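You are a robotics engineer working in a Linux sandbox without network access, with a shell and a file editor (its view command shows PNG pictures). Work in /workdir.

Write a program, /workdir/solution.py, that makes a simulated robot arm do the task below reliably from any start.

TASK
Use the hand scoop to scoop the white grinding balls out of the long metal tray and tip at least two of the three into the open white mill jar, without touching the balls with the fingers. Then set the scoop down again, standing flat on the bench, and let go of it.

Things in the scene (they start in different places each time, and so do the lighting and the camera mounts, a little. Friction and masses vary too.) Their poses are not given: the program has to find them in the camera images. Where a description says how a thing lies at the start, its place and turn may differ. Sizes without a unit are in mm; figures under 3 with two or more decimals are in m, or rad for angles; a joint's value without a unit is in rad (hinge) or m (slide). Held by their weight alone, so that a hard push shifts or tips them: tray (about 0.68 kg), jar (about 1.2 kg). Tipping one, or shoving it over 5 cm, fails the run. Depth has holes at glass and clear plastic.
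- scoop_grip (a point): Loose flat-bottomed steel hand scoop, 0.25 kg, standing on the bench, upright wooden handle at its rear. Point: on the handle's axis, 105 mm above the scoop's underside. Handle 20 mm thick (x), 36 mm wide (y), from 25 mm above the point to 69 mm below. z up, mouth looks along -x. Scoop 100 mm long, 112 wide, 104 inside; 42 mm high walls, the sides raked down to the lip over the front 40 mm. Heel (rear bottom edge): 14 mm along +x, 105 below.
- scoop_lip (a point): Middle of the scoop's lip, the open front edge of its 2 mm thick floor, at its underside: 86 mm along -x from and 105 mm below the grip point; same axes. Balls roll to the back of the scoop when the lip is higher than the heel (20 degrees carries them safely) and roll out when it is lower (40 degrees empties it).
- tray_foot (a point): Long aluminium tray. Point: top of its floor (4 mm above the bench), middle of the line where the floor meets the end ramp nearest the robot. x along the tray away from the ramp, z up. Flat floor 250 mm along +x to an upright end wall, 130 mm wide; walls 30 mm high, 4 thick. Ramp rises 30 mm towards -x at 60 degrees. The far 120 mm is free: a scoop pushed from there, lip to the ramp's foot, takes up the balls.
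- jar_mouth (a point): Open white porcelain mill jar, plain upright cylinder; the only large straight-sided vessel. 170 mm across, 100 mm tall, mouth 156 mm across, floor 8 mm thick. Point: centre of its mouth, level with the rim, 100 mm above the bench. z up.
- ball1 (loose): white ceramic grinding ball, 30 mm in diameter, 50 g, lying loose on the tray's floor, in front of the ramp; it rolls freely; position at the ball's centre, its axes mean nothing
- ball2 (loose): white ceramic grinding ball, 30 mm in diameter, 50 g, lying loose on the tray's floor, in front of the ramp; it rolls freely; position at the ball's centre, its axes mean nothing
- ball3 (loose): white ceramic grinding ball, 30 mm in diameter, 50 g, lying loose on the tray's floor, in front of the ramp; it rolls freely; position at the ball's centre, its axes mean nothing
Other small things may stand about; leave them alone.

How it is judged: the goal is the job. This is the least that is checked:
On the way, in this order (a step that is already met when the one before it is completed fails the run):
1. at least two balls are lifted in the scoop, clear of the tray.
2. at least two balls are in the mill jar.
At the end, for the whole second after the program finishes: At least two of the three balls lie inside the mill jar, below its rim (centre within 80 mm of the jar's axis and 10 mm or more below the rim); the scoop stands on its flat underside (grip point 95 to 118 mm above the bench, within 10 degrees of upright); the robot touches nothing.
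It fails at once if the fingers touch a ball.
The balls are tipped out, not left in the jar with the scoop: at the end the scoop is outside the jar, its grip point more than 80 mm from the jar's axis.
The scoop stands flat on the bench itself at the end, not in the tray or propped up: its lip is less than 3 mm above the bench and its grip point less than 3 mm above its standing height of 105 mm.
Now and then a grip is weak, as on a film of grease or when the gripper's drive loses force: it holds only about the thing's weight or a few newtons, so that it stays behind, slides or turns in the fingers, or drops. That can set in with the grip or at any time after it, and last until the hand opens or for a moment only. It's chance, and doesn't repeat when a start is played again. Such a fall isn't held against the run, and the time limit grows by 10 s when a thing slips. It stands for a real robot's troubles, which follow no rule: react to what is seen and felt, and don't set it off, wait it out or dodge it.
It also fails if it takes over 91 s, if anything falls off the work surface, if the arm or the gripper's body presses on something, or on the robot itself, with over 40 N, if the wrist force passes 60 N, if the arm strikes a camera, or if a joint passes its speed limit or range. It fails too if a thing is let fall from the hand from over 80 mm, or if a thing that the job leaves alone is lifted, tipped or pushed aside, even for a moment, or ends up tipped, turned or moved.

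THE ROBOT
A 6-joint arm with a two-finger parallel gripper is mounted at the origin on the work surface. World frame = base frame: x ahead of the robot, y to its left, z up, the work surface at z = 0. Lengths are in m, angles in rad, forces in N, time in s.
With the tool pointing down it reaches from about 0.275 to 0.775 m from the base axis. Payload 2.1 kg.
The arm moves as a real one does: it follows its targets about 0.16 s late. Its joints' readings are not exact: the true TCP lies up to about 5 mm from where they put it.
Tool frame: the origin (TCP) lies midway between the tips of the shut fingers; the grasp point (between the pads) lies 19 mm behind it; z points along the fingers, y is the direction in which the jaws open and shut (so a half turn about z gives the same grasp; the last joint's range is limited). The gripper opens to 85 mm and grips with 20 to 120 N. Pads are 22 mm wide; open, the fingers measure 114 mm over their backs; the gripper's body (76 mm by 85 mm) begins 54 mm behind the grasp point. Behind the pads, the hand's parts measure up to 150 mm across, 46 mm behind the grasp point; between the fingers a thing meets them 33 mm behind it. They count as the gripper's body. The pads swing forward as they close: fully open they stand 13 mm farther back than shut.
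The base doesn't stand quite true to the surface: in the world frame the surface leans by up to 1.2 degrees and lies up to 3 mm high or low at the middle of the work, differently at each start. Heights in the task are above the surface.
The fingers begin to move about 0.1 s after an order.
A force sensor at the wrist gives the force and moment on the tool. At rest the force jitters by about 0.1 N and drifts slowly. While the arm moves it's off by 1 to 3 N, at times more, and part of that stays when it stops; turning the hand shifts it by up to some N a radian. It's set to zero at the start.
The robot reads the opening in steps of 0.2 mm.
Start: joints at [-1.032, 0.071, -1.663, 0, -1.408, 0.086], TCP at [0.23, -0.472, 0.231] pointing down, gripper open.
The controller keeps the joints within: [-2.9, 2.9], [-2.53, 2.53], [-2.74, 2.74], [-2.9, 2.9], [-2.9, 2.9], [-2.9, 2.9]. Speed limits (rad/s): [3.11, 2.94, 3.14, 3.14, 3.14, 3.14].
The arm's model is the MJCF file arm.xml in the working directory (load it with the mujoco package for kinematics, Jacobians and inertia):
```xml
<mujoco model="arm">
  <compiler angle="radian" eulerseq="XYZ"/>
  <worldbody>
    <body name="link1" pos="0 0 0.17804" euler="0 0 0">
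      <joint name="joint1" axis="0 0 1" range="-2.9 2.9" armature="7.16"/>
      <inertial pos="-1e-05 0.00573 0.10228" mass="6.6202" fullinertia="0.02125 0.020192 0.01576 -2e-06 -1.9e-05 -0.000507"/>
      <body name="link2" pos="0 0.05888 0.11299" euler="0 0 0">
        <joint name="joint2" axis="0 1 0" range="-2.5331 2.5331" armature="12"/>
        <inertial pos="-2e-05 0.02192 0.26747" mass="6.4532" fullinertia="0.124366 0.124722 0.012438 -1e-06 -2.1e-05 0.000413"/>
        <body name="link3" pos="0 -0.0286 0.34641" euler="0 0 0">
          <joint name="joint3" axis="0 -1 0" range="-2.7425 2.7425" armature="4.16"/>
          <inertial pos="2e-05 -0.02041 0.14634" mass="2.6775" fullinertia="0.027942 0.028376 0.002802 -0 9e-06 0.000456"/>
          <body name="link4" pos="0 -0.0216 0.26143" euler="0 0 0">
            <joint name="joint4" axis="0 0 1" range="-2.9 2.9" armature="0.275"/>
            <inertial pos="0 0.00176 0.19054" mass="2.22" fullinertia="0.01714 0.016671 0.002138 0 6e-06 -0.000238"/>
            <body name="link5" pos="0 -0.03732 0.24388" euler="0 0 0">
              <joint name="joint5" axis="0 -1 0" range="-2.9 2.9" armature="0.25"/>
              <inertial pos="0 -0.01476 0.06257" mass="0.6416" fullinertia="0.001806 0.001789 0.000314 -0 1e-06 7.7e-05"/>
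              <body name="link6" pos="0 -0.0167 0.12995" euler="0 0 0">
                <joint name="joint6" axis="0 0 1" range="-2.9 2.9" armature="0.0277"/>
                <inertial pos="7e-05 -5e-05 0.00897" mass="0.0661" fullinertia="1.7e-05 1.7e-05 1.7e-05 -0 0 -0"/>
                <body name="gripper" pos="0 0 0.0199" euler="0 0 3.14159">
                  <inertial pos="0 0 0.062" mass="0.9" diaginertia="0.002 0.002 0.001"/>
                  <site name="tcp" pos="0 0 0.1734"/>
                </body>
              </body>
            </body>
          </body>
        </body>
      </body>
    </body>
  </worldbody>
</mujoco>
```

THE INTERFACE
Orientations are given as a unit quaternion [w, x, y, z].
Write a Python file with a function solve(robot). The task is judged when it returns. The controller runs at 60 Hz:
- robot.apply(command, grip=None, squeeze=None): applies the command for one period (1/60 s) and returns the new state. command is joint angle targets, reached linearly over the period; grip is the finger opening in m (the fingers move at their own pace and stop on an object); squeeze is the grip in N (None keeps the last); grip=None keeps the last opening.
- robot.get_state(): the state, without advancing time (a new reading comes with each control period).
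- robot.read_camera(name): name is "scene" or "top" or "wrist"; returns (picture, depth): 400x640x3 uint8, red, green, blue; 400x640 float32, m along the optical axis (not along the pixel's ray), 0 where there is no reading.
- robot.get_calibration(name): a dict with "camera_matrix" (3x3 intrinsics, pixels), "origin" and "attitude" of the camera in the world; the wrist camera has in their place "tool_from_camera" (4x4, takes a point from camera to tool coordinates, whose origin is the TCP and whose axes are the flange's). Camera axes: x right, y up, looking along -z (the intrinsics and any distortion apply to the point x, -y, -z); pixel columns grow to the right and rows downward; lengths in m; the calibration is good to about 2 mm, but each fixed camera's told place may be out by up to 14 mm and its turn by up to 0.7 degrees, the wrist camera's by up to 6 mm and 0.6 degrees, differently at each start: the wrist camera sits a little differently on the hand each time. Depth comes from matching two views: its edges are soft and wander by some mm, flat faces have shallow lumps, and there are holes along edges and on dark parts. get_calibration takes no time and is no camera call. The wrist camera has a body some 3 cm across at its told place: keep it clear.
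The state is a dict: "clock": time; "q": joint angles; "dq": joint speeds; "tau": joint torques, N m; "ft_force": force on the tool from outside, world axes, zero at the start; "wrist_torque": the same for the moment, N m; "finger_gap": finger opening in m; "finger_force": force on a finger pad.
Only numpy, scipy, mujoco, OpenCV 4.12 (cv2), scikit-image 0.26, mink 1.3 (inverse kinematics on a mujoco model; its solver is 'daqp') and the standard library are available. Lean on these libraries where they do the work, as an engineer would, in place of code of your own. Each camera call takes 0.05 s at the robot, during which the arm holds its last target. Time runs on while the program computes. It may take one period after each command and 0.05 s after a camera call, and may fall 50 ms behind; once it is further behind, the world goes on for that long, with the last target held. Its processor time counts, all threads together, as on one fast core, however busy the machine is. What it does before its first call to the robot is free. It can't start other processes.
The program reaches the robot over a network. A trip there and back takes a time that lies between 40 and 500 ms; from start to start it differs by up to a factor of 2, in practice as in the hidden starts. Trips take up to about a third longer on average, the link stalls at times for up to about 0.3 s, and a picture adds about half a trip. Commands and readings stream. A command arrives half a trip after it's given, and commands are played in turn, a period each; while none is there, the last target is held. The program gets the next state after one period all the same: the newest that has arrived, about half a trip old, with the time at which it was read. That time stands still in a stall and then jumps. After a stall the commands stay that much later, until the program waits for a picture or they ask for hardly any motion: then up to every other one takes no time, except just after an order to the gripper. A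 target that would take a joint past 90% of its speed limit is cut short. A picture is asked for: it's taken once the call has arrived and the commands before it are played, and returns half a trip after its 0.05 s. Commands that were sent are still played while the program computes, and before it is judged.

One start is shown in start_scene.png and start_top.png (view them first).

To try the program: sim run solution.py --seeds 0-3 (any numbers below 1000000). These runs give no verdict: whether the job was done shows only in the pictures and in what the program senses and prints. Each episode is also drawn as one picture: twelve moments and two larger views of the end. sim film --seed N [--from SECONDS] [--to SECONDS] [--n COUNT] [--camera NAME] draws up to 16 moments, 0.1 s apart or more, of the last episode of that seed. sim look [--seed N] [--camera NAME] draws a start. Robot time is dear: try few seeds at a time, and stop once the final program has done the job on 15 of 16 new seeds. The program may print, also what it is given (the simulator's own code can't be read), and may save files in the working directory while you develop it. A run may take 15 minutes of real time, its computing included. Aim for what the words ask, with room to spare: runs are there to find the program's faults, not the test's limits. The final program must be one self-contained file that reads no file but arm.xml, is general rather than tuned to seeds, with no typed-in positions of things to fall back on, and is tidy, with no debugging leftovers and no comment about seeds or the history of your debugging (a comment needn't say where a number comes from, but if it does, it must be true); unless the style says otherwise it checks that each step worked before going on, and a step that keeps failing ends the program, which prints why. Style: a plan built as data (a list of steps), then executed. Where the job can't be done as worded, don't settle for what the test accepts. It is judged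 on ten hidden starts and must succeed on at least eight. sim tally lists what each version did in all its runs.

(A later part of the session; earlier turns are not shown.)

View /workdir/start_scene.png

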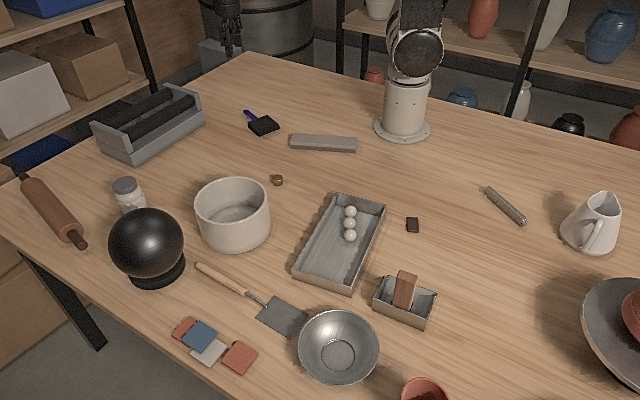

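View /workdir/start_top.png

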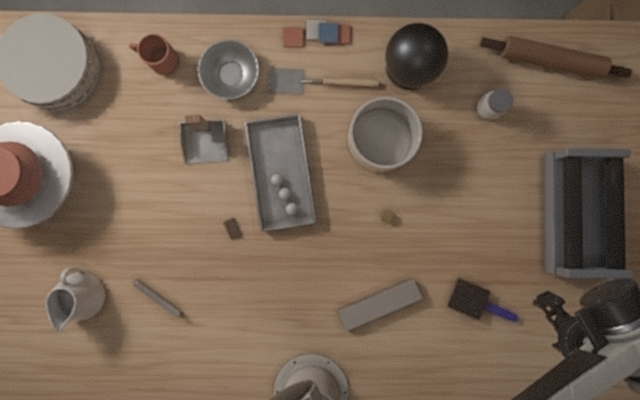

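```bash
cd /workdir && python - <<'E'
s=open('dev/p1.py').read()
s=s.replace("gates=(0.012, 0.008, 0.005, 0.003)):","gates=(0.012, 0.008, 0.005, 0.003), count=4000):").replace("gates[0])], 4000)","gates[0])], count)")
s=s.replace('''def find_balls(''','''def clump_near(points, place):
    """The connected clump of points that has the most of them within 10 cm of place."""
    near = norm(points - place, axis=1) < 0.1
    if near.sum() < 200:
        raise StepFailed("the scoop is not where it was last seen")
    cell = ((points - points.min(0)) / 0.008).astype(int)
    counts = np.zeros(cell.max(0) + 1, int)
    np.add.at(counts, tuple(cell.T), 1)
    labels = label(counts > 4, np.ones((3, 3, 3)))[0][tuple(cell.T)]
    return points[labels == np.argmax(np.bincount(labels[near], weights=labels[near] > 0))]


def fit_tumbled(shape, view, clump, prior):
    """The pose of a shape that may have turned any way since `prior`, from its clump of points."""
    eye, sample = view.camera[:3, 3], thinned(clump, 400)
    turns = np.mgrid[-2:3, -2:3, -2:3].reshape(3, -1).T * 40 * DEG
    best, best_score = prior, -np.inf
    for turn in sorted(turns[norm(turns, axis=1) < 100 * DEG], key=norm):
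        frame = twist_pose((0, 0, 0), turn) @ prior
        seen = transform(frame, shape.points[shape.facing(transform(inv(frame), eye))])
        frame = pose(*(sample.mean(0) - seen.mean(0))) @ frame
        frame = fit(shape, frame, sample, eye, (0.04, 0.025, 0.015))
        frame = fit(shape, frame, sample, eye, (0.01, 0.005))
        explained = np.mean(shape.tree.query(transform(inv(frame), sample), distance_upper_bound=0.003)[0] < 1)
        confirmed, refuted = view.agreement(shape, frame)
        score = explained + confirmed - 2 * refuted
        if score > best_score:
            best, best_score = frame, score
        if explained > 0.8 and refuted < 0.06:
            break
    return best


def find_balls(''')
s=s.replace("import convolve1d","import convolve1d, label").replace("from collections import Counter","from collections import Counter, deque")
s=s.replace('''def fit_bench(points):
    """The bench's frame: the world frame lifted and leaned onto the main plane near z = 0."""
    near = (np.abs(points[:, 2]) < 0.05) & (np.abs(points[:, 0] - 0.45) < 0.35) & (np.abs(points[:, 1]) < 0.6)
''','''def fit_bench(points):
    """The bench's frame: the world frame lifted and leaned onto the main plane near z = 0."""
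    near = np.all(np.abs(points - (0.45, 0, 0)) < (0.35, 0.6, 0.05), axis=1)
''')
s=s.replace('''    def facing(self''','''    def touches(self, local, margin):
        """Which points, given in the shape's frame, lie within margin of its surface."""
        close = self.encloses(local, margin)
        close[close] = np.isfinite(self.tree.query(local[close], distance_upper_bound=margin)[0])
        return close

    def facing(self''')
s=s.replace("local = local[np.isinf(shape.tree.query(local, distance_upper_bound=0.005)[0])]","local = local[~shape.touches(local, 0.005)]")
s=s.replace("explained = np.mean(shape.tree.query(transform(inv(frame), sample), distance_upper_bound=0.003)[0] < 1)","explained = np.mean(shape.touches(transform(inv(frame), sample), 0.003))")
s=s.replace("centres = centres[shape.tree.query(centres)[0] > BALL_RADIUS - 0.004]","centres = centres[~shape.touches(centres, BALL_RADIUS - 0.004)]")
s=s.replace("""    disc = np.pi * (BALL_RADIUS * view.intrinsics[0, 0] / norm(transform(frame, centres) - view.camera[:3, 3], axis=1)) ** 2
""","""    distance = norm(transform(frame, centres) - view.camera[:3, 3], axis=1)
    disc = np.pi * (BALL_RADIUS * view.intrinsics[0, 0] / distance) ** 2
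""")
s=s.replace("JAR_HEIGHT = 0.100\n","JAR_HEIGHT = 0.100\nJAR_FLOOR = 0.008\nSCOOP_FLOOR = 0.002\n")
open('dev/p1.py','w').write(s)
E
cat > dev/p3.py <<'E'


# ---------------------------------------------------------------- the job

POINT_DOWN = np.diag([1.0, -1.0, -1.0, 1.0])
GRASP_DEPTH = 0.022     # how far the TCP goes past the grip point
OPEN = 0.085
PUSH_PITCH, STEEP_PITCH, POUR_PITCH = -2 * DEG, -48 * DEG, -42 * DEG
HOVER_PITCH, CARRY_PITCH = 4 * DEG, 20 * DEG
FLAT_ENTRY = 0.138      # the farthest from the ramp's foot that the lip of a flat scoop can be
STEEP_ENTRY = 0.215     # the same for a scoop held steeply, its heel above the end wall
LIP_STOP = 0.002        # the push ends this short of the ramp's foot
LIP_CLEARANCE = 0.0006  # the lip skims this high over the tray's floor
CONTACT_STIFFNESS = 1e4  # N/m
BALLS_WANTED = 2


def describe(frame):
    x, y, z = frame[:3, 3] * 1000
    return (f"({x:.1f}, {y:.1f}, {z:.1f}) mm, heading {yaw_of(frame) / DEG:.1f}, "
            f"tilt {tilt_of(frame) / DEG:.1f} deg")


def underside(frame):
    """Height of the scoop's lowest point when it has this pose."""
    return transform(frame, SCOOP.points)[:, 2].min()


class Job:
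    """What is known about the scene, and the actions that the plan is made of."""

    def __init__(self, robot):
        self.arm = Arm(robot)
        self.guesses = {}       # shape -> rough poses, the next to try first
        self.obstacles = None   # points of everything that stands on the bench, bar the scoop
        self.side = 1           # the wrist camera rides on this side (y) of the scoop
        self.bench = self.tray = self.jar = self.scoop = None
        self.home = None        # where the scoop stood at the start
        self.held = None        # the scoop's pose in the tool frame
        self.gripped = None     # the same, as it was when the fingers closed
        self.balls = None       # ball centres in the tray's frame; None once they are disturbed
        self.heading = None     # the scoop's heading over the jar
        self.free_force = 0.0   # vertical wrist force with the scoop hanging free
        self.poured = False
        self.parked = False     # the scoop stands flat on the bench, let go

    def note(self, text):
        print(f"{self.arm.state['clock']:5.1f} s  {text}")

    # ---- finding things

    def survey(self):
        arm = self.arm
        view = arm.look()
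        arm.camera_shift += pad_offset(transform(inv(arm.tool), view.points))
        points = arm.look("top").points
        points = transform(inv(fit_bench(points)), points)
        points = points[(points[:, 2] > 0.005) & (points[:, 2] < 0.25)]
        for shape, yaws in ((TRAY, np.arange(-88, 90, 4)), (JAR, [0]), (SCOOP, np.arange(-180, 180, 10))):
            self.guesses[shape] = deque(search(shape, points, np.eye(4), WORK_CENTRE, WORK_REACH,
                                               np.multiply(yaws, DEG), count=3))
        self.obstacles = points[points[:, 2] > 0.025]
        self.side = 1 if self.guesses[JAR][0][1, 3] > self.guesses[TRAY][0][1, 3] else -1

    def look_down(self, place, heading, height, ahead, aside):
        """A wrist view with the hand `ahead` of the place and `aside` from it, away from the camera."""
        frame = pose(*place[:2], height, heading) @ pose(-ahead, yaw=self.side * 90 * DEG)
        self.arm.swing(frame @ pose(-aside) @ POINT_DOWN)
        return self.arm.look()

    def confirm(self, shape, frame, view, least):
        confirmed, refuted = view.agreement(shape, frame)
        self.note(f"{shape.name} at {describe(frame)}; {confirmed:.0%} confirmed, {refuted:.0%} refuted")
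        if confirmed < least or refuted > 0.12:
            raise StepFailed(f"what the wrist camera sees does not match the {shape.name}")
        return frame

    def next_guess(self, shape):
        self.guesses[shape].rotate(-1)
        return self.guesses[shape][-1]

    def refine(self, shape, guess, view, yaws, least):
        """The pose of a shape standing near its rough guess, from a wrist view."""
        points = view.points[view.points[:, 2] < 0.15]
        self.bench = fit_bench(points)
        middle = transform(guess, (shape.low + shape.high) / 2)[:2]
        rough = search(shape, points, self.bench, middle, 0.06, yaw_of(guess) + np.multiply(yaws, DEG))[0]
        return self.confirm(shape, fit(shape, rough, points, view.camera[:3, 3]), view, least)

    def look_into_jar(self, jar):
        return self.look_down(jar[:3, 3], np.arctan2(jar[1, 3], jar[0, 3]), 0.22, 0.0, 0.04)

    def find_jar(self):
        guess = self.next_guess(JAR)
        self.jar = self.refine(JAR, guess, self.look_into_jar(guess), [0], 0.45)

    def find_tray(self):
        guess = self.next_guess(TRAY)
        view = self.look_down(transform(guess, (0.115, 0, 0)), yaw_of(guess), 0.21, 0.0, 0.03)
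        self.tray = self.refine(TRAY, guess, view, np.arange(-8, 9, 2), 0.6)
        self.balls = find_balls(view, TRAY, self.tray, 0.0)
        self.note(f"{len(self.balls)} balls in the tray")
        if len(self.balls) == 0:
            raise StepFailed("no balls in what was taken for the tray")

    def find_scoop(self):
        guess = self.next_guess(SCOOP)
        heading = yaw_of(guess) if abs(yaw_of(guess)) < 60 * DEG else 0.0
        view = self.look_down(transform(guess, GRIP_POINT), heading, 0.19, 0.045, 0.01)
        self.scoop = self.home = self.refine(SCOOP, guess, view, np.arange(-180, 180, 6), 0.4)
        self.obstacles = self.obstacles[~SCOOP.encloses(transform(inv(self.home), self.obstacles), 0.035)]

    def strange_points(self, view):
        """The points of a wrist view that are not the hand, the bench, the tray or the jar."""
        points = view.points[::2]
        height = transform(inv(self.bench), points)[:, 2]
        points = points[(height > 0.006) & (transform(inv(self.arm.tool), points)[:, 2] > 0.005)]
        for shape, frame in ((TRAY, self.tray), (JAR, self.jar)):
            points = points[~shape.touches(transform(inv(frame), points), 0.007)]
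        return points

    def seek_scoop(self, view):
        """The scoop's pose when it may have fallen or turned since it was last seen."""
        clump = clump_near(self.strange_points(view), transform(self.scoop, (0.06, 0, 0.03)))
        rough = fit_tumbled(SCOOP, view, clump, self.scoop)
        return self.confirm(SCOOP, fit(SCOOP, rough, view.points, view.camera[:3, 3], (0.006, 0.003)), view, 0.25)

    def find_loose_scoop(self):
        for _ in range(2):
            heading = yaw_of(self.scoop) if tilt_of(self.scoop) < 70 * DEG else 0.0
            view = self.look_down(transform(self.scoop, (0.06, 0, 0.05)), heading, 0.26, 0.02, 0.0)
            for shape, name in ((TRAY, "tray"), (JAR, "jar")):
                if view.agreement(shape, getattr(self, name))[0] > 0.25:
                    setattr(self, name, fit(shape, getattr(self, name), view.points, view.camera[:3, 3]))
            expected, self.scoop = self.scoop, self.seek_scoop(view)
            if norm((self.scoop - expected)[:2, 3]) < 0.04:
                break
        lip = transform(inv(self.jar), self.scoop[:3, 3])
        self.poured |= bool(norm(lip[:2]) < 0.078 and lip[2] < JAR_HEIGHT - 0.02)
        self.parked = self.stands_on_bench(view)

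    def stands_on_bench(self, view):
        local = transform(inv(self.scoop), view.points)
        around = view.points[SCOOP.encloses(local, 0.06) & ~SCOOP.encloses(local, 0.01)]
        if underside(inv(self.bench) @ self.scoop) > 0.01 or len(around) < 1000:
            return False
        stance = inv(fit_bench(around)) @ self.scoop
        corners = transform(stance, [(x, y, 0) for x in (0, SCOOP_LENGTH) for y in (-0.05, 0.05)])
        self.note(f"the scoop's corners are {(corners[:, 2] * 1000).round(1)} mm above the bench")
        return bool(np.abs(corners[:, 2]).max() < 0.0025)

    def measure_hold(self):
        """Look at the scoop in the hand and update its pose there; return the view."""
        view = self.arm.look()
        tool = self.arm.tool
        points = view.points[transform(inv(tool), view.points)[:, 2] > 0.005]
        self.scoop = fit(SCOOP, tool @ self.held, points, view.camera[:3, 3], (0.008, 0.005, 0.003, 0.002))
        confirmed, refuted = view.agreement(SCOOP, self.scoop)
        if confirmed < 0.38 or refuted > 0.1:
            try:
                self.scoop = self.seek_scoop(view)
            except StepFailed as failure:
                raise GripSlipped("the scoop is not where the hand should hold it") from failure
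        # The camera sees the handle's broad faces edge on; the jaws centre them better than it can.
        held = inv(tool) @ self.scoop
        self.held = pose(y=-transform(held, GRIP_POINT)[1]) @ held
        self.scoop = tool @ self.held
        self.note(f"DBG in hand {describe(inv(self.gripped) @ self.held)} {confirmed:.2f} {refuted:.2f} gap {self.arm.state['finger_gap']:.4f} {self.arm.state['finger_force']:.0f} F {self.arm.state['ft_force'].round(1)}")
        return view

    def check_grip(self, slide_limit=0.003, turn_limit=3.5 * DEG):
        """Measure the hold and raise GripSlipped if it has changed; return the view."""
        view = self.measure_hold()
        change = inv(self.gripped) @ self.held
        slide, turn = norm(transform(change, GRIP_POINT) - GRIP_POINT), norm(rotvec_of(change))
        if slide > slide_limit or turn > turn_limit:
            raise GripSlipped(f"the scoop slid {slide * 1000:.0f} mm and turned {turn / DEG:.0f} deg in the fingers")
        return view

    def refit(self, shape, frame, view):
        """A known thing's pose, brought up to date from a view that has the scoop in it."""
        points = view.points[~SCOOP.encloses(transform(inv(self.scoop), view.points), 0.005)]
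        return fit(shape, frame, points, view.camera[:3, 3], (0.01, 0.005, 0.003))

    def check_in_tray(self):
        view = self.check_grip()
        self.tray = self.refit(TRAY, self.tray, view)
        self.note(f"DBG lip in tray {describe(inv(self.tray) @ self.scoop)}; tray {describe(self.tray)}")
        return view

    # ---- moving the scoop

    @property
    def scoop_aim(self):
        return self.arm.aim @ self.held

    def steer(self, waypoints, **options):
        """Move so that the held scoop passes through the (pose, pace) waypoints."""
        return self.arm.move([(frame @ inv(self.held), pace) for frame, pace in waypoints], **options)

    def tallest_under(self, start, end):
        """Height of the tallest thing that the scoop passes over between two poses."""
        tallest = TRAY_FLOOR + TRAY_WALL
        for share in np.linspace(0, 1, 12):
            frame = blend(start, end, share)
            local = transform(inv(pose(*frame[:2, 3], yaw=yaw_of(frame))), self.obstacles * (1, 1, 0))
            tallest = self.obstacles[SCOOP.encloses(local * (1, 1, 0), 0.025), 2].max(initial=tallest)
        return tallest

    def travel(self, end):
        """Take the scoop up, over whatever is in the way, and down to `end`."""
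        start = self.scoop_aim
        height = self.tallest_under(start, end) + 0.03
        up, over = (pose(z=max(0, height - underside(inv(self.bench) @ frame))) @ frame for frame in (start, end))
        self.steer([(up, CARRY), (over, BRISK), (end, CARRY)])

    def touch_down(self, rest):
        """Lower the scoop onto the pose `rest` until the wrist feels the floor."""
        arm = self.arm
        self.steer([(pose(z=0.003) @ rest, SLOW)], rounding=0.3)
        force = arm.mean_force()[2]
        if force < self.free_force + 1.5 and not self.steer(
                [(pose(z=-0.008) @ rest, (0.004, 0.5))], rounding=0.2,
                until=lambda state: state["ft_force"][2] > force + 1.5):
            raise StepFailed("felt no floor under the scoop")
        arm.move([(pose(z=arm.tool[2, 3] - arm.aim[2, 3]) @ arm.aim, SLOW)], rounding=0.1)

    def open_hand(self):
        arm = self.arm
        arm.holding = False
        if arm.set_fingers(OPEN) < 0.07:
            raise StepFailed("the fingers did not open")
        back = arm.aim @ pose(z=-0.06)
        arm.move([(back, CARRY), (pose(z=max(0.01, 0.19 - back[2, 3])) @ back, CARRY)])

    def skim(self, x, pitch=PUSH_PITCH):
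        """The pose at x in the tray that puts the lip just over the floor, by what was last seen and felt."""
        seen, aimed = ((inv(self.tray) @ frame)[2, 3] for frame in (self.scoop, self.scoop_aim))
        pressing = self.arm.state["ft_force"][2] - self.free_force
        rise = LIP_CLEARANCE - seen
        if pressing > 2.0:
            rise = max(rise, pressing / CONTACT_STIFFNESS)
        return self.tray @ pose(x, 0, aimed + rise, pitch=pitch)

    def over_jar(self, pitch):
        """The scoop with its lip over the jar; it tips about a line of its underside above the rim."""
        lever = 0.062
        rise = 0.014 + (SCOOP_LENGTH - lever) * np.sin(max(pitch, 0))
        frame = self.jar @ pose(yaw=self.heading - yaw_of(self.jar))
        return frame @ pose(0.048, 0, JAR_HEIGHT + rise, pitch=pitch) @ pose(-lever)

    # ---- the steps

    def grasp_scoop(self):
        arm = self.arm
        if tilt_of(self.scoop) > 70 * DEG:
            raise StepFailed("the scoop has fallen over and its handle can't be gripped")
        grasp = pose(*GRIP_POINT, yaw=self.side * 90 * DEG) @ POINT_DOWN @ pose(z=GRASP_DEPTH)
        tool = self.scoop @ grasp
        if arm.state["finger_gap"] < 0.07:
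            self.open_hand()
        arm.move([(tool @ pose(z=-0.07), FAST), (tool @ pose(z=-0.03), CARRY), (tool, (0.08, 0.5))])
        gap = arm.set_fingers(0.0)
        if not 0.016 < gap < 0.025:
            raise GripSlipped(f"the fingers closed to {gap * 1000:.0f} mm, not on the handle")
        arm.holding, self.parked = True, False
        self.held = self.gripped = inv(grasp)
        self.measure_hold()
        self.gripped = self.held
        self.steer([(pose(z=0.018) @ self.scoop_aim @ pose(pitch=HOVER_PITCH), CARRY)], rounding=0.3)
        self.check_grip()
        self.free_force = arm.mean_force()[2]

    def review_tray(self):
        """With the scoop out of the way over the ramp, see where the balls have rolled."""
        self.travel(self.tray @ pose(-0.02, 0, 0.075, pitch=CARRY_PITCH))
        self.balls = find_balls(self.check_in_tray(), TRAY, self.tray, 0.0)
        self.note(f"balls seen in the tray at {(self.balls[:, 0] * 1000).round()} mm from the ramp")

    def enter_tray(self):
        behind = self.balls[:, 0] + BALL_RADIUS + 0.002
        self.balls = None
        steep = behind.max(initial=0) > FLAT_ENTRY + 0.004
        x = min(behind.max() + 0.008, STEEP_ENTRY) if steep else FLAT_ENTRY
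        hover, pitch = (STEEP_PITCH, STEEP_PITCH) if steep else (HOVER_PITCH, PUSH_PITCH)
        self.travel(self.tray @ pose(x, 0, 0.05, pitch=hover))
        self.check_in_tray()
        self.free_force = self.arm.mean_force()[2]
        if self.steer([(self.tray @ pose(x, 0, 0.04, pitch=hover), SLOW),
                       (self.tray @ pose(x, 0, 0.004, pitch=pitch), (0.06, 0.5))], rounding=0.3,
                      until=lambda state: state["ft_force"][2] > self.free_force + 6):
            raise StepFailed("something is under the scoop")
        self.check_in_tray()
        if steep:
            level_at = FLAT_ENTRY - 0.03
            self.steer([(self.skim(x, pitch), SLOW), (self.skim(level_at, pitch), SLOW),
                        (self.skim(level_at), (0.05, 0.7))])
        else:
            self.steer([(self.skim(x), SLOW)], rounding=0.2)
        self.check_in_tray()

    def push_to_ramp(self):
        for x in (0.075, 0.02, LIP_STOP):
            self.steer([(self.skim(x), (0.045, 0.5))], rounding=0.4)
            view = self.check_in_tray()
        balls = find_balls(view, SCOOP, self.scoop, SCOOP_FLOOR)
        self.note(f"{len(balls)} balls on the scoop, {(balls[:, 0] * 1000).round()} mm behind its lip")
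        if len(balls) == 0:
            raise StepFailed("no ball came onto the scoop")

    def lift_balls(self):
        """Raise the lip along the ramp, so that the balls roll back, then lift the scoop off the floor."""
        waypoints = []
        for pitch in np.linspace(0, CARRY_PITCH, 5):
            rise = SCOOP_LENGTH * np.sin(pitch) + 0.002
            frame = self.tray @ pose(LIP_STOP - rise / RAMP_SLOPE, 0, rise, pitch=pitch)
            waypoints.append((frame, (0.06, 0.4)))
        self.steer(waypoints + [(pose(z=0.012) @ frame, SLOW)], rounding=0.3)
        view = self.check_grip()
        seen = len(find_balls(view, SCOOP, self.scoop, SCOOP_FLOOR))
        gain = self.free_force - self.arm.mean_force()[2]
        self.note(f"the scoop is {gain:.1f} N heavier; {seen} balls show beside the handle")
        if seen == 0 and gain < 0.7:
            raise StepFailed("the balls did not stay in the scoop")

    def carry_to_jar(self):
        start = self.scoop_aim
        tangent = np.arctan2(self.jar[1, 3], self.jar[0, 3]) - self.side * 90 * DEG
        for turn in (15, 0, 30, -15, 45, -30, 60, -45):
            self.heading = tangent + self.side * turn * DEG
            end = self.over_jar(CARRY_PITCH)
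            up = pose(z=end[2, 3] - start[2, 3]) @ start
            tools = [frame @ inv(self.held) for frame in (up, blend(up, end, 0.5), end, self.over_jar(POUR_PITCH))]
            if self.tallest_under(up, end) < JAR_HEIGHT + 0.012 and self.arm.can_reach(tools):
                break
        else:
            raise StepFailed("no clear way to the jar")
        self.note(f"DBG turn {turn}")
        self.steer([(up, CARRY), (end, CARRY)])
        # With the balls over the jar, a hold that has shifted a little is better used than given up.
        self.jar = self.refit(JAR, self.jar, self.check_grip(0.035, 20 * DEG))

    def pour(self):
        pitches = np.linspace(CARRY_PITCH, POUR_PITCH, 7)
        self.steer([(self.over_jar(pitch), (0.25, 0.7)) for pitch in pitches], rounding=0.3)
        self.poured = True
        view = self.measure_hold()
        left = len(find_balls(view, SCOOP, self.scoop, SCOOP_FLOOR))
        self.steer([(pose(z=0.012) @ self.over_jar(pitch), (0.25, 0.9)) for pitch in (-20 * DEG, 0)], rounding=0.3)
        if left:
            self.poured = False
            raise StepFailed(f"{left} balls stayed in the scoop")

    def set_down(self):
        self.travel(pose(z=0.02) @ self.home)
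        self.measure_hold()
        self.free_force = self.arm.mean_force()[2]
        self.touch_down(self.home)
        self.measure_hold()
        self.open_hand()

    def check_parked(self):
        self.find_loose_scoop()
        if not self.parked:
            raise StepFailed("the scoop does not stand flat on the bench")

    def check_jar(self):
        view = self.look_into_jar(self.jar)
        self.jar = self.refit(JAR, self.jar, view)
        count = len(find_balls(view, JAR, self.jar, JAR_FLOOR))
        self.note(f"{count} balls in the jar")
        if count < BALLS_WANTED:
            self.poured = False
            raise StepFailed(f"only {count} balls are in the jar")

    def let_go(self):
        """After a slip: stand the scoop in the tray or at its home if it still hangs in the hand; open."""
        arm = self.arm
        self.balls = None if not self.poured and self.in_tray(0.1) else self.balls
        if self.held is not None and not arm.holding:
            self.scoop = arm.tool @ self.held
        try:
            arm.settle()
            if arm.holding and underside(inv(self.bench) @ self.scoop) > TRAY_FLOOR + 0.003:
                rest = self.home
                if not self.poured and self.balls is None:
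                    x = (inv(self.tray) @ self.scoop)[0, 3]
                    rest = self.tray @ pose(np.clip(x, 0.004, FLAT_ENTRY))
                if norm((rest - self.scoop)[:2, 3]) > 0.03:
                    self.travel(pose(z=0.045) @ rest @ pose(pitch=HOVER_PITCH))
                    self.measure_hold()
                self.touch_down(rest)
                self.scoop = rest
        except StepFailed as failure:
            self.note(f"while standing the scoop down: {failure}")
            self.scoop = arm.tool @ self.held
        self.open_hand()

    def in_tray(self, margin):
        middle = transform(inv(self.tray) @ self.scoop, [(SCOOP_LENGTH / 2, 0, 0)])
        return bool(TRAY.encloses(middle * (1, 1, 0), margin)[0])


# ---------------------------------------------------------------- the plan

@dataclass(frozen=True)
class Step:
    name: str
    action: Callable
    needed: Callable = lambda job: True
    retry_from: str = ""    # the step to go back to if this one fails; by default itself


def unpoured(job):
    return not job.poured


def unfinished(job):
    return not (job.poured and job.parked)


PLAN = [
    Step("survey the bench", Job.survey),
    Step("find the jar", Job.find_jar),
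    Step("find the tray", Job.find_tray),
    Step("find the scoop", Job.find_scoop),
    Step("grasp the scoop", Job.grasp_scoop, unfinished),
    Step("review the tray", Job.review_tray, lambda job: unpoured(job) and job.balls is None),
    Step("enter the tray", Job.enter_tray, unpoured, "review the tray"),
    Step("push to the ramp", Job.push_to_ramp, unpoured, "review the tray"),
    Step("lift the balls", Job.lift_balls, unpoured, "review the tray"),
    Step("carry them to the jar", Job.carry_to_jar, unpoured),
    Step("tip them in", Job.pour, unpoured),
    Step("set the scoop down", Job.set_down, unfinished),
    Step("check the scoop", Job.check_parked, unfinished, "grasp the scoop"),
    Step("check the jar", Job.check_jar, retry_from="grasp the scoop"),
]
AFTER_SLIP = [
    Step("let go", Job.let_go),
    Step("find the scoop again", Job.find_loose_scoop),
]
MAX_FAILURES = 3


def resume(steps, name):
    names = [step.name for step in steps]
    return steps[names.index(name):]


def solve(robot):
    job = Job(robot)
    queue, failures = deque(PLAN), Counter()
    while queue:
        step = queue.popleft()
        if not step.needed(job):
            continue
        job.note(step.name)
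        try:
            step.action(job)
        except StepFailed as failure:
            job.note(f"'{step.name}' failed: {failure}")
            failures[step.name] += 1
            if failures[step.name] >= MAX_FAILURES:
                print(f"Giving up: '{step.name}' failed {MAX_FAILURES} times, lastly because {failure}.")
                if job.arm.holding:
                    job.let_go()
                return
            if isinstance(failure, GripSlipped):
                queue = deque(AFTER_SLIP + resume(PLAN, "grasp the scoop"))
            elif step.retry_from:
                queue = deque(resume(PLAN, step.retry_from))
            else:
                queue.appendleft(step)
    job.note("done")
E
sed -i 's/^FAST, CARRY, SLOW = .*/FAST, BRISK, CARRY, SLOW = (0.35, 1.3), (0.28, 1.1), (0.18, 0.8), (0.05, 0.5)   # (m\/s, rad\/s)/' dev/p2.py
cat > dev/mk.sh <<'E'
cd /workdir; cat dev/p1.py dev/p2.py dev/p3.py dev/rec.py > dev/try.py; cat dev/p1.py dev/p2.py dev/p3.py | grep -v 'DBG' > solution.py
E
sh dev/mk.sh; sim run dev/try.py --seeds 2-5
```

```text
seed 2: ran (69.33 s, 5.45 s of it while the program computed)
  peaks (forces smoothed over 0.04 s; joint_speed as a share of its limit): {'wrist_N': 8.82, 'joint_speed': 0.49}
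  printed:
      0.0 s  survey the bench
      0.4 s  find the jar
      2.8 s  jar at (483.8, -179.4, -2.1) mm, heading -0.4, tilt 0.7 deg; 89% confirmed, 1% refuted
      2.8 s  find the tray
      4.4 s  tray at (434.3, 8.1, 4.6) mm, heading 2.0, tilt 0.8 deg; 84% confirmed, 1% refuted
      4.4 s  3 balls in the tray
      4.4 s  find the scoop
      6.0 s  scoop at (551.3, 181.7, 3.3) mm, heading -1.4, tilt 0.8 deg; 61% confirmed, 4% refuted
      6.0 s  grasp the scoop
      8.6 s  DBG in hand (-0.2, 0.8, -0.1) mm, heading -0.7, tilt 0.1 deg 0.60 0.03 gap 0.0192 70 F [-0.5 -0.4  8.8]
      9.6 s  DBG in hand (-0.1, 0.0, -0.0) mm, heading 0.1, tilt 0.1 deg 0.58 0.03 gap 0.0192 68 F [-0.2 -0.1 -2.5]
      9.8 s  enter the tray
     11.8 s  DBG in hand (-0.1, 0.1, 0.0) mm, heading -0.0, tilt 0.1 deg 0.56 0.04 gap 0.0192 68 F [ 0.1 -0.1 -2.3]
     11.8 s  DBG lip in tray (137.7, 1.5, 50.6) mm, heading 0.2, tilt 3.9 deg; tray (434.5, 7.6, 4.4) mm, heading 1.8, tilt 0.7 deg
     13.5 s  DBG in hand (-0.0, -0.1, -0.0) mm, heading 0.2, tilt 0.1 deg 0.60 0.03 gap 0.0192 68 F [-0.1 -0.1 -2.3]
     13.5 s  DBG lip in tray (138.0, -0.6, 3.5) mm, heading 0.1, tilt 2.0 deg; tray (434.6, 7.8, 4.5) mm, heading 1.9, tilt 0.7 deg
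     14.3 s  DBG in hand (0.1, -0.0, -0.0) mm, heading 0.2, tilt 0.1 deg 0.59 0.02 gap 0.0192 68 F [ 0.1  0.  -2.3]
     14.3 s  DBG lip in tray (138.2, 0.1, 1.3) mm, heading 0.0, tilt 2.1 deg; tray (434.6, 7.7, 4.5) mm, heading 1.9, tilt 0.7 deg
     14.3 s  push to the ramp
     16.7 s  DBG in hand (-0.0, 0.1, 0.0) mm, heading 0.1, tilt 0.1 deg 0.60 0.03 gap 0.0192 68 F [ 0.1 -0.1 -2.4]
     16.7 s  DBG lip in tray (74.8, -0.1, 0.4) mm, heading -0.1, tilt 1.9 deg; tray (434.6, 7.8, 4.3) mm, heading 1.9, tilt 0.7 deg
     20.6 s  DBG in hand (-0.1, 0.2, 0.0) mm, heading -0.1, tilt 0.0 deg 0.59 0.03 gap 0.0192 68 F [ 0.1  0.  -2.5]
     20.6 s  DBG lip in tray (20.0, 0.0, 0.7) mm, heading -0.2, tilt 2.0 deg; tray (434.6, 8.0, 4.4) mm, heading 1.9, tilt 0.7 deg
     21.9 s  DBG in hand (-0.1, 0.0, 0.1) mm, heading 0.2, tilt 0.1 deg 0.55 0.03 gap 0.0192 68 F [ 0.2 -0.3 -3.6]
     21.9 s  DBG lip in tray (2.1, -0.1, 0.8) mm, heading 0.2, tilt 1.9 deg; tray (434.4, 7.8, 4.2) mm, heading 2.0, tilt 0.7 deg
     21.9 s  3 balls on the scoop, [6. 6. 6.] mm behind its lip
     21.9 s  lift the balls
     23.9 s  DBG in hand (0.0, 0.3, -0.0) mm, heading -0.1, tilt 0.1 deg 0.52 0.04 gap 0.0192 70 F [-0.1 -0.2 -3.9]
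     24.1 s  the scoop is 1.6 N heavier; 1 balls show beside the handle
     24.1 s  carry them to the jar
     24.1 s  DBG turn 15
     27.1 s  DBG in hand (-0.0, 0.1, -0.0) mm, heading 0.0, tilt 0.0 deg 0.52 0.04 gap 0.0192 70 F [-0.1  0.  -3.8]
     27.1 s  tip them in
     29.7 s  DBG in hand (-0.3, 0.0, 0.3) mm, heading 0.0, tilt 0.2 deg 0.55 0.04 gap 0.0192 73 F [-0.1  0.  -2.3]
     31.6 s  set the scoop down
     34.4 s  DBG in hand (-0.2, 0.2, 0.1) mm, heading 0.0, tilt 0.2 deg 0.58 0.04 gap 0.0192 72 F [-0.1 -0.1 -2.2]
     37.1 s  DBG in hand (-0.3, 0.1, 0.2) mm, heading 0.2, tilt 0.2 deg 0.59 0.03 gap 0.0192 73 F [-1.5 -1.4  4.8]
     39.4 s  check the scoop
     40.7 s  scoop at (546.6, 124.5, 59.3) mm, heading -0.0, tilt 89.9 deg; 10% confirmed, 64% refuted
     40.7 s  'check the scoop' failed: what the wrist camera sees does not match the scoop
     40.7 s  grasp the scoop
     44.5 s  DBG in hand (-0.3, 0.3, -0.0) mm, heading -0.4, tilt 0.2 deg 0.60 0.03 gap 0.0192 70 F [-0.7 -0.4  8.7]
     45.5 s  DBG in hand (0.1, 0.3, -0.0) mm, heading -0.1, tilt 0.2 deg 0.58 0.03 gap 0.0192 68 F [-0.1  0.  -2.7]
     45.7 s  set the scoop down
     47.3 s  DBG in hand (0.0, 0.2, -0.1) mm, heading -0.1, tilt 0.1 deg 0.57 0.04 gap 0.0192 68 F [-0.1 -0.1 -2.4]
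     50.1 s  DBG in hand (-0.1, -0.1, 0.1) mm, heading 0.2, tilt 0.1 deg 0.59 0.03 gap 0.0192 69 F [-2.1 -0.7  6.2]
     52.4 s  check the scoop
     53.7 s  scoop at (550.4, 123.7, 73.7) mm, heading 0.4, tilt 89.1 deg; 13% confirmed, 72% refuted
     53.7 s  'check the scoop' failed: what the wrist camera sees does not match the scoop
     53.7 s  grasp the scoop
     57.6 s  DBG in hand (-0.3, 0.9, 0.1) mm, heading -0.7, tilt 0.2 deg 0.60 0.03 gap 0.0192 69 F [ 0.3 -0.1  4. ]
     58.6 s  DBG in hand (-0.1, 0.2, 0.0) mm, heading -0.1, tilt 0.1 deg 0.58 0.03 gap 0.0192 68 F [-0.1  0.1 -2.5]
     58.8 s  set the scoop down
     60.4 s  DBG in hand (-0.1, 0.1, 0.0) mm, heading -0.0, tilt 0.1 deg 0.57 0.04 gap 0.0192 68 F [-0.3 -0.  -2.4]
     63.2 s  DBG in hand (-0.3, 0.1, 0.2) mm, heading 0.0, tilt 0.2 deg 0.60 0.03 gap 0.0192 69 F [-1.8 -1.2  5.6]
     65.4 s  check the scoop
     66.7 s  scoop at (616.6, 259.6, 69.8) mm, heading -88.6, tilt 72.3 deg; 10% confirmed, 71% refuted
     66.7 s  'check the scoop' failed: what the wrist camera sees does not match the scoop
    Giving up: 'check the scoop' failed 3 times, lastly because what the wrist camera sees does not match the scoop.
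    dev/run002.pkl
seed 3: ran (72.54 s, 5.03 s of it while the program computed)
  peaks (forces smoothed over 0.04 s; joint_speed as a share of its limit): {'wrist_N': 10.9, 'joint_speed': 0.31}
  printed:
      0.0 s  survey the bench
      0.4 s  find the jar
      3.6 s  jar at (631.0, 323.4, 4.8) mm, heading -0.0, tilt 1.2 deg; 86% confirmed, 1% refuted
      3.6 s  find the tray
      5.6 s  tray at (482.3, 31.2, 4.7) mm, heading 2.5, tilt 1.1 deg; 89% confirmed, 0% refuted
      5.6 s  3 balls in the tray
      5.6 s  find the scoop
      7.6 s  scoop at (388.3, -194.3, -2.8) mm, heading -15.7, tilt 1.2 deg; 57% confirmed, 9% refuted
      7.6 s  grasp the scoop
     10.3 s  DBG in hand (-0.4, -1.4, 0.0) mm, heading 1.7, tilt 0.3 deg 0.51 0.03 gap 0.0194 69 F [-2.  -0.2 10.7]
     11.5 s  DBG in hand (0.3, -0.2, -0.1) mm, heading 0.0, tilt 0.1 deg 0.48 0.04 gap 0.0192 68 F [-0.4 -0.2 -3.3]
     11.7 s  enter the tray
     14.3 s  DBG in hand (0.1, -0.3, -0.1) mm, heading 0.1, tilt 0.1 deg 0.49 0.05 gap 0.0192 68 F [-0.2 -0.1 -3.1]
     14.3 s  DBG lip in tray (137.8, -0.6, 51.3) mm, heading -0.2, tilt 4.0 deg; tray (482.4, 30.9, 4.4) mm, heading 2.8, tilt 1.1 deg
     16.4 s  DBG in hand (0.2, -0.2, -0.1) mm, heading -0.0, tilt 0.1 deg 0.51 0.03 gap 0.0192 68 F [-0.2 -0.3 -3. ]
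     16.4 s  DBG lip in tray (137.6, -0.2, 3.1) mm, heading -0.5, tilt 2.0 deg; tray (482.9, 30.5, 4.9) mm, heading 3.2, tilt 1.1 deg
     17.3 s  DBG in hand (0.2, 0.1, -0.1) mm, heading -0.2, tilt 0.1 deg 0.51 0.03 gap 0.0192 68 F [-0.1 -0.1 -3. ]
     17.3 s  DBG lip in tray (138.0, 0.3, 1.1) mm, heading -0.2, tilt 2.1 deg; tray (482.8, 30.4, 5.0) mm, heading 3.2, tilt 1.1 deg
     17.3 s  push to the ramp
     19.6 s  DBG in hand (0.3, -0.1, -0.1) mm, heading -0.1, tilt 0.2 deg 0.51 0.03 gap 0.0192 68 F [-0.1 -0.2 -3. ]
     19.6 s  DBG lip in tray (75.1, -0.8, 0.5) mm, heading 0.7, tilt 1.9 deg; tray (482.6, 31.9, 4.6) mm, heading 2.5, tilt 1.1 deg
     21.9 s  DBG in hand (0.3, -0.0, -0.1) mm, heading -0.2, tilt 0.2 deg 0.51 0.03 gap 0.0192 68 F [ 0.1 -0.1 -3.1]
     21.9 s  DBG lip in tray (19.8, -0.5, 0.8) mm, heading 0.0, tilt 2.0 deg; tray (482.8, 32.5, 4.5) mm, heading 2.5, tilt 1.2 deg
     23.2 s  DBG in hand (0.1, -0.0, -0.1) mm, heading -0.0, tilt 0.1 deg 0.47 0.03 gap 0.0192 68 F [ 0.3  0.  -4.6]
     23.2 s  DBG lip in tray (1.8, -0.0, 0.7) mm, heading 0.1, tilt 1.9 deg; tray (482.8, 32.4, 4.4) mm, heading 2.5, tilt 1.2 deg
     23.2 s  3 balls on the scoop, [6. 6. 6.] mm behind its lip
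     23.2 s  lift the balls
     25.4 s  DBG in hand (0.3, -0.4, -0.2) mm, heading 0.0, tilt 0.2 deg 0.46 0.06 gap 0.0192 69 F [-0.   0.  -4.6]
     25.6 s  the scoop is 1.5 N heavier; 1 balls show beside the handle
     25.6 s  carry them to the jar
     25.6 s  DBG turn 15
     28.7 s  DBG in hand (0.5, -0.3, -0.3) mm, heading 0.1, tilt 0.3 deg 0.44 0.08 gap 0.0192 69 F [-0.  -0.  -4.6]
     28.7 s  tip them in
     31.4 s  DBG in hand (0.2, 0.5, -0.1) mm, heading -0.6, tilt 0.2 deg 0.47 0.04 gap 0.0192 70 F [-0.1 -0.  -3.2]
     33.0 s  set the scoop down
     36.6 s  DBG in hand (0.1, 0.4, -0.1) mm, heading -0.5, tilt 0.1 deg 0.49 0.05 gap 0.0192 70 F [-0.2  0.1 -2.8]
     39.5 s  DBG in hand (-0.1, 1.1, 0.2) mm, heading -0.9, tilt 0.2 deg 0.51 0.03 gap 0.0192 71 F [-0.3  1.2  8.5]
     41.9 s  check the scoop
     43.3 s  scoop at (488.9, -222.6, 25.4) mm, heading 102.7, tilt 98.4 deg; 6% confirmed, 72% refuted
     43.3 s  'check the scoop' failed: what the wrist camera sees does not match the scoop
     43.3 s  grasp the scoop
     47.1 s  DBG in hand (-0.2, -1.0, 0.2) mm, heading 0.7, tilt 0.1 deg 0.50 0.03 gap 0.0199 10 F [ 0.1 -0.4  0.2]
     48.1 s  DBG in hand (0.0, -0.7, -2.6) mm, heading 0.1, tilt 0.1 deg 0.50 0.03 gap 0.0192 71 F [-0.1  0.  -3.1]
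     48.2 s  set the scoop down
     49.9 s  DBG in hand (-0.0, -0.8, -2.6) mm, heading 0.2, tilt 0.0 deg 0.50 0.04 gap 0.0192 71 F [-0.  -0.1 -2.7]
     52.8 s  DBG in hand (-0.2, -0.4, -2.4) mm, heading -0.1, tilt 0.1 deg 0.51 0.03 gap 0.0192 73 F [0.2 1.1 8.5]
     55.1 s  check the scoop
     56.5 s  scoop at (415.2, -202.8, 10.2) mm, heading -17.0, tilt 21.2 deg; 11% confirmed, 70% refuted
     56.5 s  'check the scoop' failed: what the wrist camera sees does not match the scoop
     56.5 s  grasp the scoop
     60.2 s  DBG in hand (-0.2, -0.5, 0.0) mm, heading 0.3, tilt 0.1 deg 0.52 0.03 gap 0.0192 70 F [-1.2  0.6 10.2]
     61.4 s  DBG in hand (0.0, -0.3, -0.0) mm, heading 0.2, tilt 0.0 deg 0.50 0.03 gap 0.0192 68 F [-0.   0.1 -2.8]
     61.5 s  set the scoop down
     63.2 s  DBG in hand (-0.0, -0.5, -0.1) mm, heading 0.4, tilt 0.0 deg 0.49 0.04 gap 0.0192 68 F [-0.2  0.2 -2.6]
     66.1 s  DBG in hand (-0.4, -0.2, 0.3) mm, heading 0.2, tilt 0.2 deg 0.51 0.03 gap 0.0192 70 F [0.2 1.5 9.8]
     68.6 s  check the scoop
     70.0 s  scoop at (490.1, -219.4, 24.7) mm, heading 107.5, tilt 98.4 deg; 5% confirmed, 74% refuted
     70.0 s  'check the scoop' failed: what the wrist camera sees does not match the scoop
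    Giving up: 'check the scoop' failed 3 times, lastly because what the wrist camera sees does not match the scoop.
    dev/run005.pkl
seed 4: ran (72.21 s, 5.47 s of it while the program computed)
  peaks (forces smoothed over 0.04 s; joint_speed as a share of its limit): {'wrist_N': 8.77, 'joint_speed': 0.35}
  printed:
      0.0 s  survey the bench
      0.3 s  find the jar
      3.7 s  jar at (518.6, 367.9, -1.4) mm, heading -0.1, tilt 0.6 deg; 88% confirmed, 1% refuted
      3.7 s  find the tray
      5.5 s  tray at (488.8, 99.7, 4.0) mm, heading 5.0, tilt 0.7 deg; 85% confirmed, 1% refuted
      5.5 s  3 balls in the tray
      5.5 s  find the scoop
      7.6 s  scoop at (544.8, -211.0, -2.1) mm, heading -73.3, tilt 2.0 deg; 48% confirmed, 30% refuted
      7.6 s  'find the scoop' failed: what the wrist camera sees does not match the scoop
      7.6 s  find the scoop
      9.1 s  scoop at (482.8, -325.6, 1.8) mm, heading 16.1, tilt 0.8 deg; 58% confirmed, 4% refuted
      9.1 s  grasp the scoop
     11.8 s  DBG in hand (0.1, -1.1, -0.4) mm, heading 0.8, tilt 0.1 deg 0.48 0.03 gap 0.0192 70 F [0.3 1.  7.9]
     12.9 s  DBG in hand (-0.1, -0.4, 0.0) mm, heading 0.1, tilt 0.1 deg 0.48 0.03 gap 0.0192 68 F [ 0.5  0.3 -3. ]
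     13.0 s  enter the tray
     15.9 s  DBG in hand (0.0, -0.4, -0.0) mm, heading 0.1, tilt 0.1 deg 0.46 0.06 gap 0.0192 68 F [ 0.5  0.1 -2.9]
     15.9 s  DBG lip in tray (137.9, 0.3, 51.7) mm, heading -0.4, tilt 3.9 deg; tray (489.2, 98.2, 3.2) mm, heading 5.4, tilt 0.6 deg
     17.7 s  DBG in hand (-0.0, -0.5, -0.0) mm, heading 0.2, tilt 0.1 deg 0.50 0.03 gap 0.0192 68 F [ 0.7  0.4 -2.8]
     17.7 s  DBG lip in tray (137.8, -0.5, 3.1) mm, heading -0.2, tilt 2.0 deg; tray (489.3, 97.9, 3.7) mm, heading 5.7, tilt 0.7 deg
     18.4 s  DBG in hand (0.0, -0.3, -0.0) mm, heading 0.1, tilt 0.1 deg 0.49 0.03 gap 0.0192 68 F [ 0.6  0.2 -2.8]
     18.4 s  DBG lip in tray (138.2, -0.3, 1.6) mm, heading -0.8, tilt 2.1 deg; tray (489.3, 97.0, 3.5) mm, heading 6.3, tilt 0.8 deg
     18.4 s  push to the ramp
     20.8 s  DBG in hand (-0.1, -0.1, 0.1) mm, heading -0.1, tilt 0.1 deg 0.49 0.03 gap 0.0192 69 F [ 0.8  0.4 -2.3]
     20.8 s  DBG lip in tray (74.8, -0.9, -0.0) mm, heading 1.0, tilt 1.9 deg; tray (489.2, 99.5, 3.7) mm, heading 5.2, tilt 0.7 deg
     22.9 s  DBG in hand (-0.3, -0.1, 0.1) mm, heading -0.1, tilt 0.2 deg 0.49 0.03 gap 0.0192 69 F [ 0.7  0.2 -2.9]
     22.9 s  DBG lip in tray (19.9, -0.8, 0.6) mm, heading 0.1, tilt 1.9 deg; tray (489.0, 100.3, 3.7) mm, heading 5.1, tilt 0.7 deg
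     24.2 s  DBG in hand (-0.0, -0.1, 0.0) mm, heading -0.1, tilt 0.1 deg 0.45 0.03 gap 0.0192 68 F [ 0.5  0.3 -4.3]
     24.2 s  DBG lip in tray (2.3, -0.3, 0.5) mm, heading 0.0, tilt 2.1 deg; tray (489.0, 100.6, 3.8) mm, heading 5.0, tilt 0.7 deg
     24.2 s  3 balls on the scoop, [6. 6. 6.] mm behind its lip
     24.2 s  lift the balls
     26.4 s  DBG in hand (-0.0, -0.6, -0.0) mm, heading 0.2, tilt 0.1 deg 0.43 0.08 gap 0.0192 69 F [ 0.6  0.3 -4.7]
     26.6 s  the scoop is 1.9 N heavier; 1 balls show beside the handle
     26.6 s  carry them to the jar
     26.6 s  DBG turn 15
     29.6 s  DBG in hand (0.1, -0.7, -0.1) mm, heading 0.3, tilt 0.1 deg 0.41 0.08 gap 0.0192 69 F [ 0.5 -0.2 -4.5]
     29.6 s  tip them in
     32.1 s  DBG in hand (-0.2, -0.7, 0.1) mm, heading 0.4, tilt 0.1 deg 0.45 0.05 gap 0.0192 72 F [ 0.2  0.  -2.9]
     33.8 s  set the scoop down
     37.8 s  DBG in hand (-0.3, -0.8, 0.1) mm, heading 0.4, tilt 0.2 deg 0.48 0.04 gap 0.0192 72 F [ 0.6  0.4 -3. ]
     40.6 s  DBG in hand (-0.4, -0.4, 0.2) mm, heading 0.2, tilt 0.2 deg 0.49 0.03 gap 0.0192 73 F [-1.   1.3  5.5]
     42.9 s  check the scoop
     44.1 s  scoop at (604.7, -270.4, 29.8) mm, heading -0.8, tilt 90.3 deg; 15% confirmed, 75% refuted
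     44.1 s  'check the scoop' failed: what the wrist camera sees does not match the scoop
     44.1 s  grasp the scoop
     47.9 s  DBG in hand (0.1, -0.4, -0.3) mm, heading 0.4, tilt 0.1 deg 0.48 0.03 gap 0.0192 69 F [0.5 1.  8.2]
     48.9 s  DBG in hand (-0.1, -0.4, 0.0) mm, heading 0.1, tilt 0.1 deg 0.48 0.04 gap 0.0192 68 F [ 0.8  0.3 -3.1]
     49.0 s  set the scoop down
     50.6 s  DBG in hand (0.1, -0.3, -0.0) mm, heading -0.0, tilt 0.2 deg 0.47 0.04 gap 0.0192 68 F [ 0.8  0.3 -3.2]
     53.3 s  DBG in hand (-0.1, -0.2, 0.0) mm, heading -0.1, tilt 0.2 deg 0.47 0.03 gap 0.0192 69 F [-0.3  1.1  3.3]
     55.6 s  check the scoop
     56.9 s  scoop at (596.1, -266.9, 30.7) mm, heading 113.1, tilt 89.9 deg; 7% confirmed, 83% refuted
     56.9 s  'check the scoop' failed: what the wrist camera sees does not match the scoop
     56.9 s  grasp the scoop
     60.7 s  DBG in hand (0.2, -0.1, -0.3) mm, heading 0.3, tilt 0.1 deg 0.48 0.03 gap 0.0192 69 F [0.5 1.3 8.8]
     61.6 s  DBG in hand (-0.1, -0.4, -0.0) mm, heading 0.2, tilt 0.1 deg 0.48 0.04 gap 0.0192 68 F [ 0.7  0.  -2.9]
     61.8 s  set the scoop down
     63.4 s  DBG in hand (-0.1, -0.4, -0.0) mm, heading 0.1, tilt 0.1 deg 0.48 0.04 gap 0.0192 68 F [ 0.6  0.2 -2.8]
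     66.1 s  DBG in hand (-0.1, -0.4, 0.0) mm, heading 0.3, tilt 0.1 deg 0.48 0.03 gap 0.0192 69 F [-0.8  1.3  5.3]
     68.4 s  check the scoop
     69.7 s  scoop at (578.3, -382.4, 74.5) mm, heading 105.5, tilt 91.3 deg; 18% confirmed, 63% refuted
     69.7 s  'check the scoop' failed: what the wrist camera sees does not match the scoop
    Giving up: 'check the scoop' failed 3 times, lastly because what the wrist camera sees does not match the scoop.
    dev/run004.pkl
seed 5: ran (71.53 s, 5.42 s of it while the program computed)
  peaks (forces smoothed over 0.04 s; joint_speed as a share of its limit): {'wrist_N': 12.88, 'joint_speed': 0.53}
  printed:
      0.0 s  survey the bench
      0.5 s  find the jar
      2.8 s  jar at (628.4, -260.0, -7.3) mm, heading -0.0, tilt 0.9 deg; 91% confirmed, 1% refuted
      2.8 s  find the tray
      4.9 s  tray at (438.3, -18.9, 0.9) mm, heading -13.6, tilt 0.9 deg; 86% confirmed, 0% refuted
      4.9 s  3 balls in the tray
      4.9 s  find the scoop
      6.6 s  scoop at (542.8, 180.7, 0.0) mm, heading -16.5, tilt 1.0 deg; 66% confirmed, 5% refuted
      6.6 s  grasp the scoop
      9.3 s  DBG in hand (-0.3, 0.7, 0.1) mm, heading -0.8, tilt 0.2 deg 0.57 0.02 gap 0.0192 70 F [-0.1 -0.2  8.5]
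     10.4 s  DBG in hand (0.2, 0.3, -0.1) mm, heading -0.2, tilt 0.1 deg 0.55 0.03 gap 0.0192 68 F [ 0.5  0.  -2.4]
     10.6 s  enter the tray
     12.8 s  DBG in hand (0.1, 0.4, -0.1) mm, heading -0.4, tilt 0.1 deg 0.54 0.05 gap 0.0192 68 F [ 0.2 -0.  -2. ]
     12.8 s  DBG lip in tray (138.3, 1.8, 51.3) mm, heading 0.1, tilt 3.9 deg; tray (437.8, -19.1, 0.3) mm, heading -13.9, tilt 0.8 deg
     14.6 s  DBG in hand (0.1, 0.3, -0.1) mm, heading -0.1, tilt 0.1 deg 0.56 0.02 gap 0.0192 68 F [ 0.3 -0.  -2.3]
     14.6 s  DBG lip in tray (137.1, -0.1, 3.2) mm, heading 0.6, tilt 2.0 deg; tray (438.9, -18.8, 0.8) mm, heading -14.2, tilt 0.9 deg
     15.5 s  DBG in hand (0.2, -0.0, -0.1) mm, heading 0.1, tilt 0.2 deg 0.57 0.02 gap 0.0192 68 F [ 0.2 -0.  -2.2]
     15.5 s  DBG lip in tray (137.8, -0.1, 0.9) mm, heading 0.5, tilt 2.1 deg; tray (439.0, -18.6, 0.8) mm, heading -14.4, tilt 0.9 deg
     15.5 s  push to the ramp
     17.9 s  DBG in hand (0.1, -0.1, -0.1) mm, heading 0.2, tilt 0.1 deg 0.58 0.02 gap 0.0192 68 F [ 0.5 -0.3 -2.4]
     17.9 s  DBG lip in tray (75.4, -0.1, 0.5) mm, heading -0.6, tilt 1.9 deg; tray (438.4, -19.3, 0.7) mm, heading -13.8, tilt 0.9 deg
     20.2 s  DBG in hand (0.2, -0.1, -0.1) mm, heading 0.2, tilt 0.1 deg 0.57 0.02 gap 0.0192 68 F [ 0.5 -0.1 -2.2]
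     20.2 s  DBG lip in tray (19.7, 0.2, 0.6) mm, heading -0.3, tilt 2.0 deg; tray (438.6, -19.7, 0.7) mm, heading -13.5, tilt 0.9 deg
     21.8 s  DBG in hand (0.1, 0.1, -0.1) mm, heading -0.0, tilt 0.1 deg 0.50 0.02 gap 0.0192 68 F [ 0.6 -0.  -3.6]
     21.8 s  DBG lip in tray (2.0, 0.2, 0.5) mm, heading -0.2, tilt 2.0 deg; tray (438.5, -19.7, 0.8) mm, heading -13.5, tilt 0.9 deg
     21.8 s  3 balls on the scoop, [6. 6. 6.] mm behind its lip
     21.8 s  lift the balls
     24.2 s  DBG in hand (0.2, 0.3, -0.1) mm, heading -0.1, tilt 0.2 deg 0.49 0.04 gap 0.0192 69 F [ 0.3 -0.3 -3.8]
     24.4 s  the scoop is 1.8 N heavier; 1 balls show beside the handle
     24.4 s  carry them to the jar
     24.4 s  DBG turn 0
     28.0 s  DBG in hand (-0.0, 0.5, -0.1) mm, heading -0.3, tilt 0.1 deg 0.48 0.04 gap 0.0192 69 F [-0.1  0.1 -3.6]
     28.0 s  tip them in
     30.6 s  DBG in hand (0.1, 0.4, -0.1) mm, heading -0.3, tilt 0.1 deg 0.53 0.04 gap 0.0192 72 F [-0.  -0.3 -2.3]
     32.3 s  set the scoop down
     35.3 s  DBG in hand (0.1, 0.6, -0.1) mm, heading -0.5, tilt 0.1 deg 0.54 0.04 gap 0.0192 72 F [ 0.1 -0.2 -2.2]
     38.5 s  DBG in hand (-0.2, 0.2, 0.1) mm, heading -0.1, tilt 0.1 deg 0.56 0.02 gap 0.0192 74 F [-1.5 -1.  11.5]
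     40.8 s  check the scoop
     42.1 s  scoop at (526.7, 127.3, 66.3) mm, heading -16.0, tilt 89.5 deg; 10% confirmed, 72% refuted
     42.1 s  'check the scoop' failed: what the wrist camera sees does not match the scoop
     42.1 s  grasp the scoop
     46.0 s  DBG in hand (-0.3, 0.6, -0.0) mm, heading -0.3, tilt 0.1 deg 0.57 0.02 gap 0.0192 69 F [-0.7 -0.5  9.5]
     47.1 s  DBG in hand (0.4, 0.2, -0.1) mm, heading -0.0, tilt 0.2 deg 0.54 0.03 gap 0.0192 68 F [ 0.1  0.1 -2.3]
     47.3 s  set the scoop down
     49.0 s  DBG in hand (0.2, 0.4, -0.1) mm, heading -0.2, tilt 0.2 deg 0.54 0.04 gap 0.0192 68 F [-0.  -0.1 -2. ]
     51.8 s  DBG in hand (-0.0, 0.2, 0.1) mm, heading -0.0, tilt 0.2 deg 0.57 0.02 gap 0.0192 69 F [-1.2 -1.3  5.3]
     54.4 s  check the scoop
     55.8 s  scoop at (524.4, 127.1, 58.4) mm, heading -15.5, tilt 89.9 deg; 11% confirmed, 69% refuted
     55.8 s  'check the scoop' failed: what the wrist camera sees does not match the scoop
     55.8 s  grasp the scoop
     59.7 s  DBG in hand (-0.1, 1.0, 0.0) mm, heading -0.7, tilt 0.1 deg 0.56 0.02 gap 0.0195 35 F [ 0.3 -0.2  0.6]
     60.7 s  DBG in hand (0.0, 0.2, 0.0) mm, heading -0.1, tilt 0.0 deg 0.56 0.03 gap 0.0195 34 F [-0.1 -0.1 -2.4]
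     60.9 s  set the scoop down
     62.5 s  DBG in hand (0.0, 0.6, 0.1) mm, heading -0.4, tilt 0.1 deg 0.53 0.04 gap 0.0195 34 F [ 0.  0. -2.]
     65.3 s  DBG in hand (-0.2, 0.3, 0.5) mm, heading -0.2, tilt 0.2 deg 0.55 0.02 gap 0.0195 35 F [0.  0.1 2.7]
     67.6 s  check the scoop
     68.9 s  scoop at (613.7, 200.4, 73.3) mm, heading -87.5, tilt 85.4 deg; 6% confirmed, 77% refuted
     68.9 s  'check the scoop' failed: what the wrist camera sees does not match the scoop
    Giving up: 'check the scoop' failed 3 times, lastly because what the wrist camera sees does not match the scoop.
    dev/run003.pkl
seed 2 drawn, picture: /workdir/pics/film_15_2.png
seed 3 drawn, picture: /workdir/pics/film_15_3.png
seed 4 drawn, picture: /workdir/pics/film_15_4.png
seed 5 drawn, picture: /workdir/pics/film_15_5.png
4 run
```

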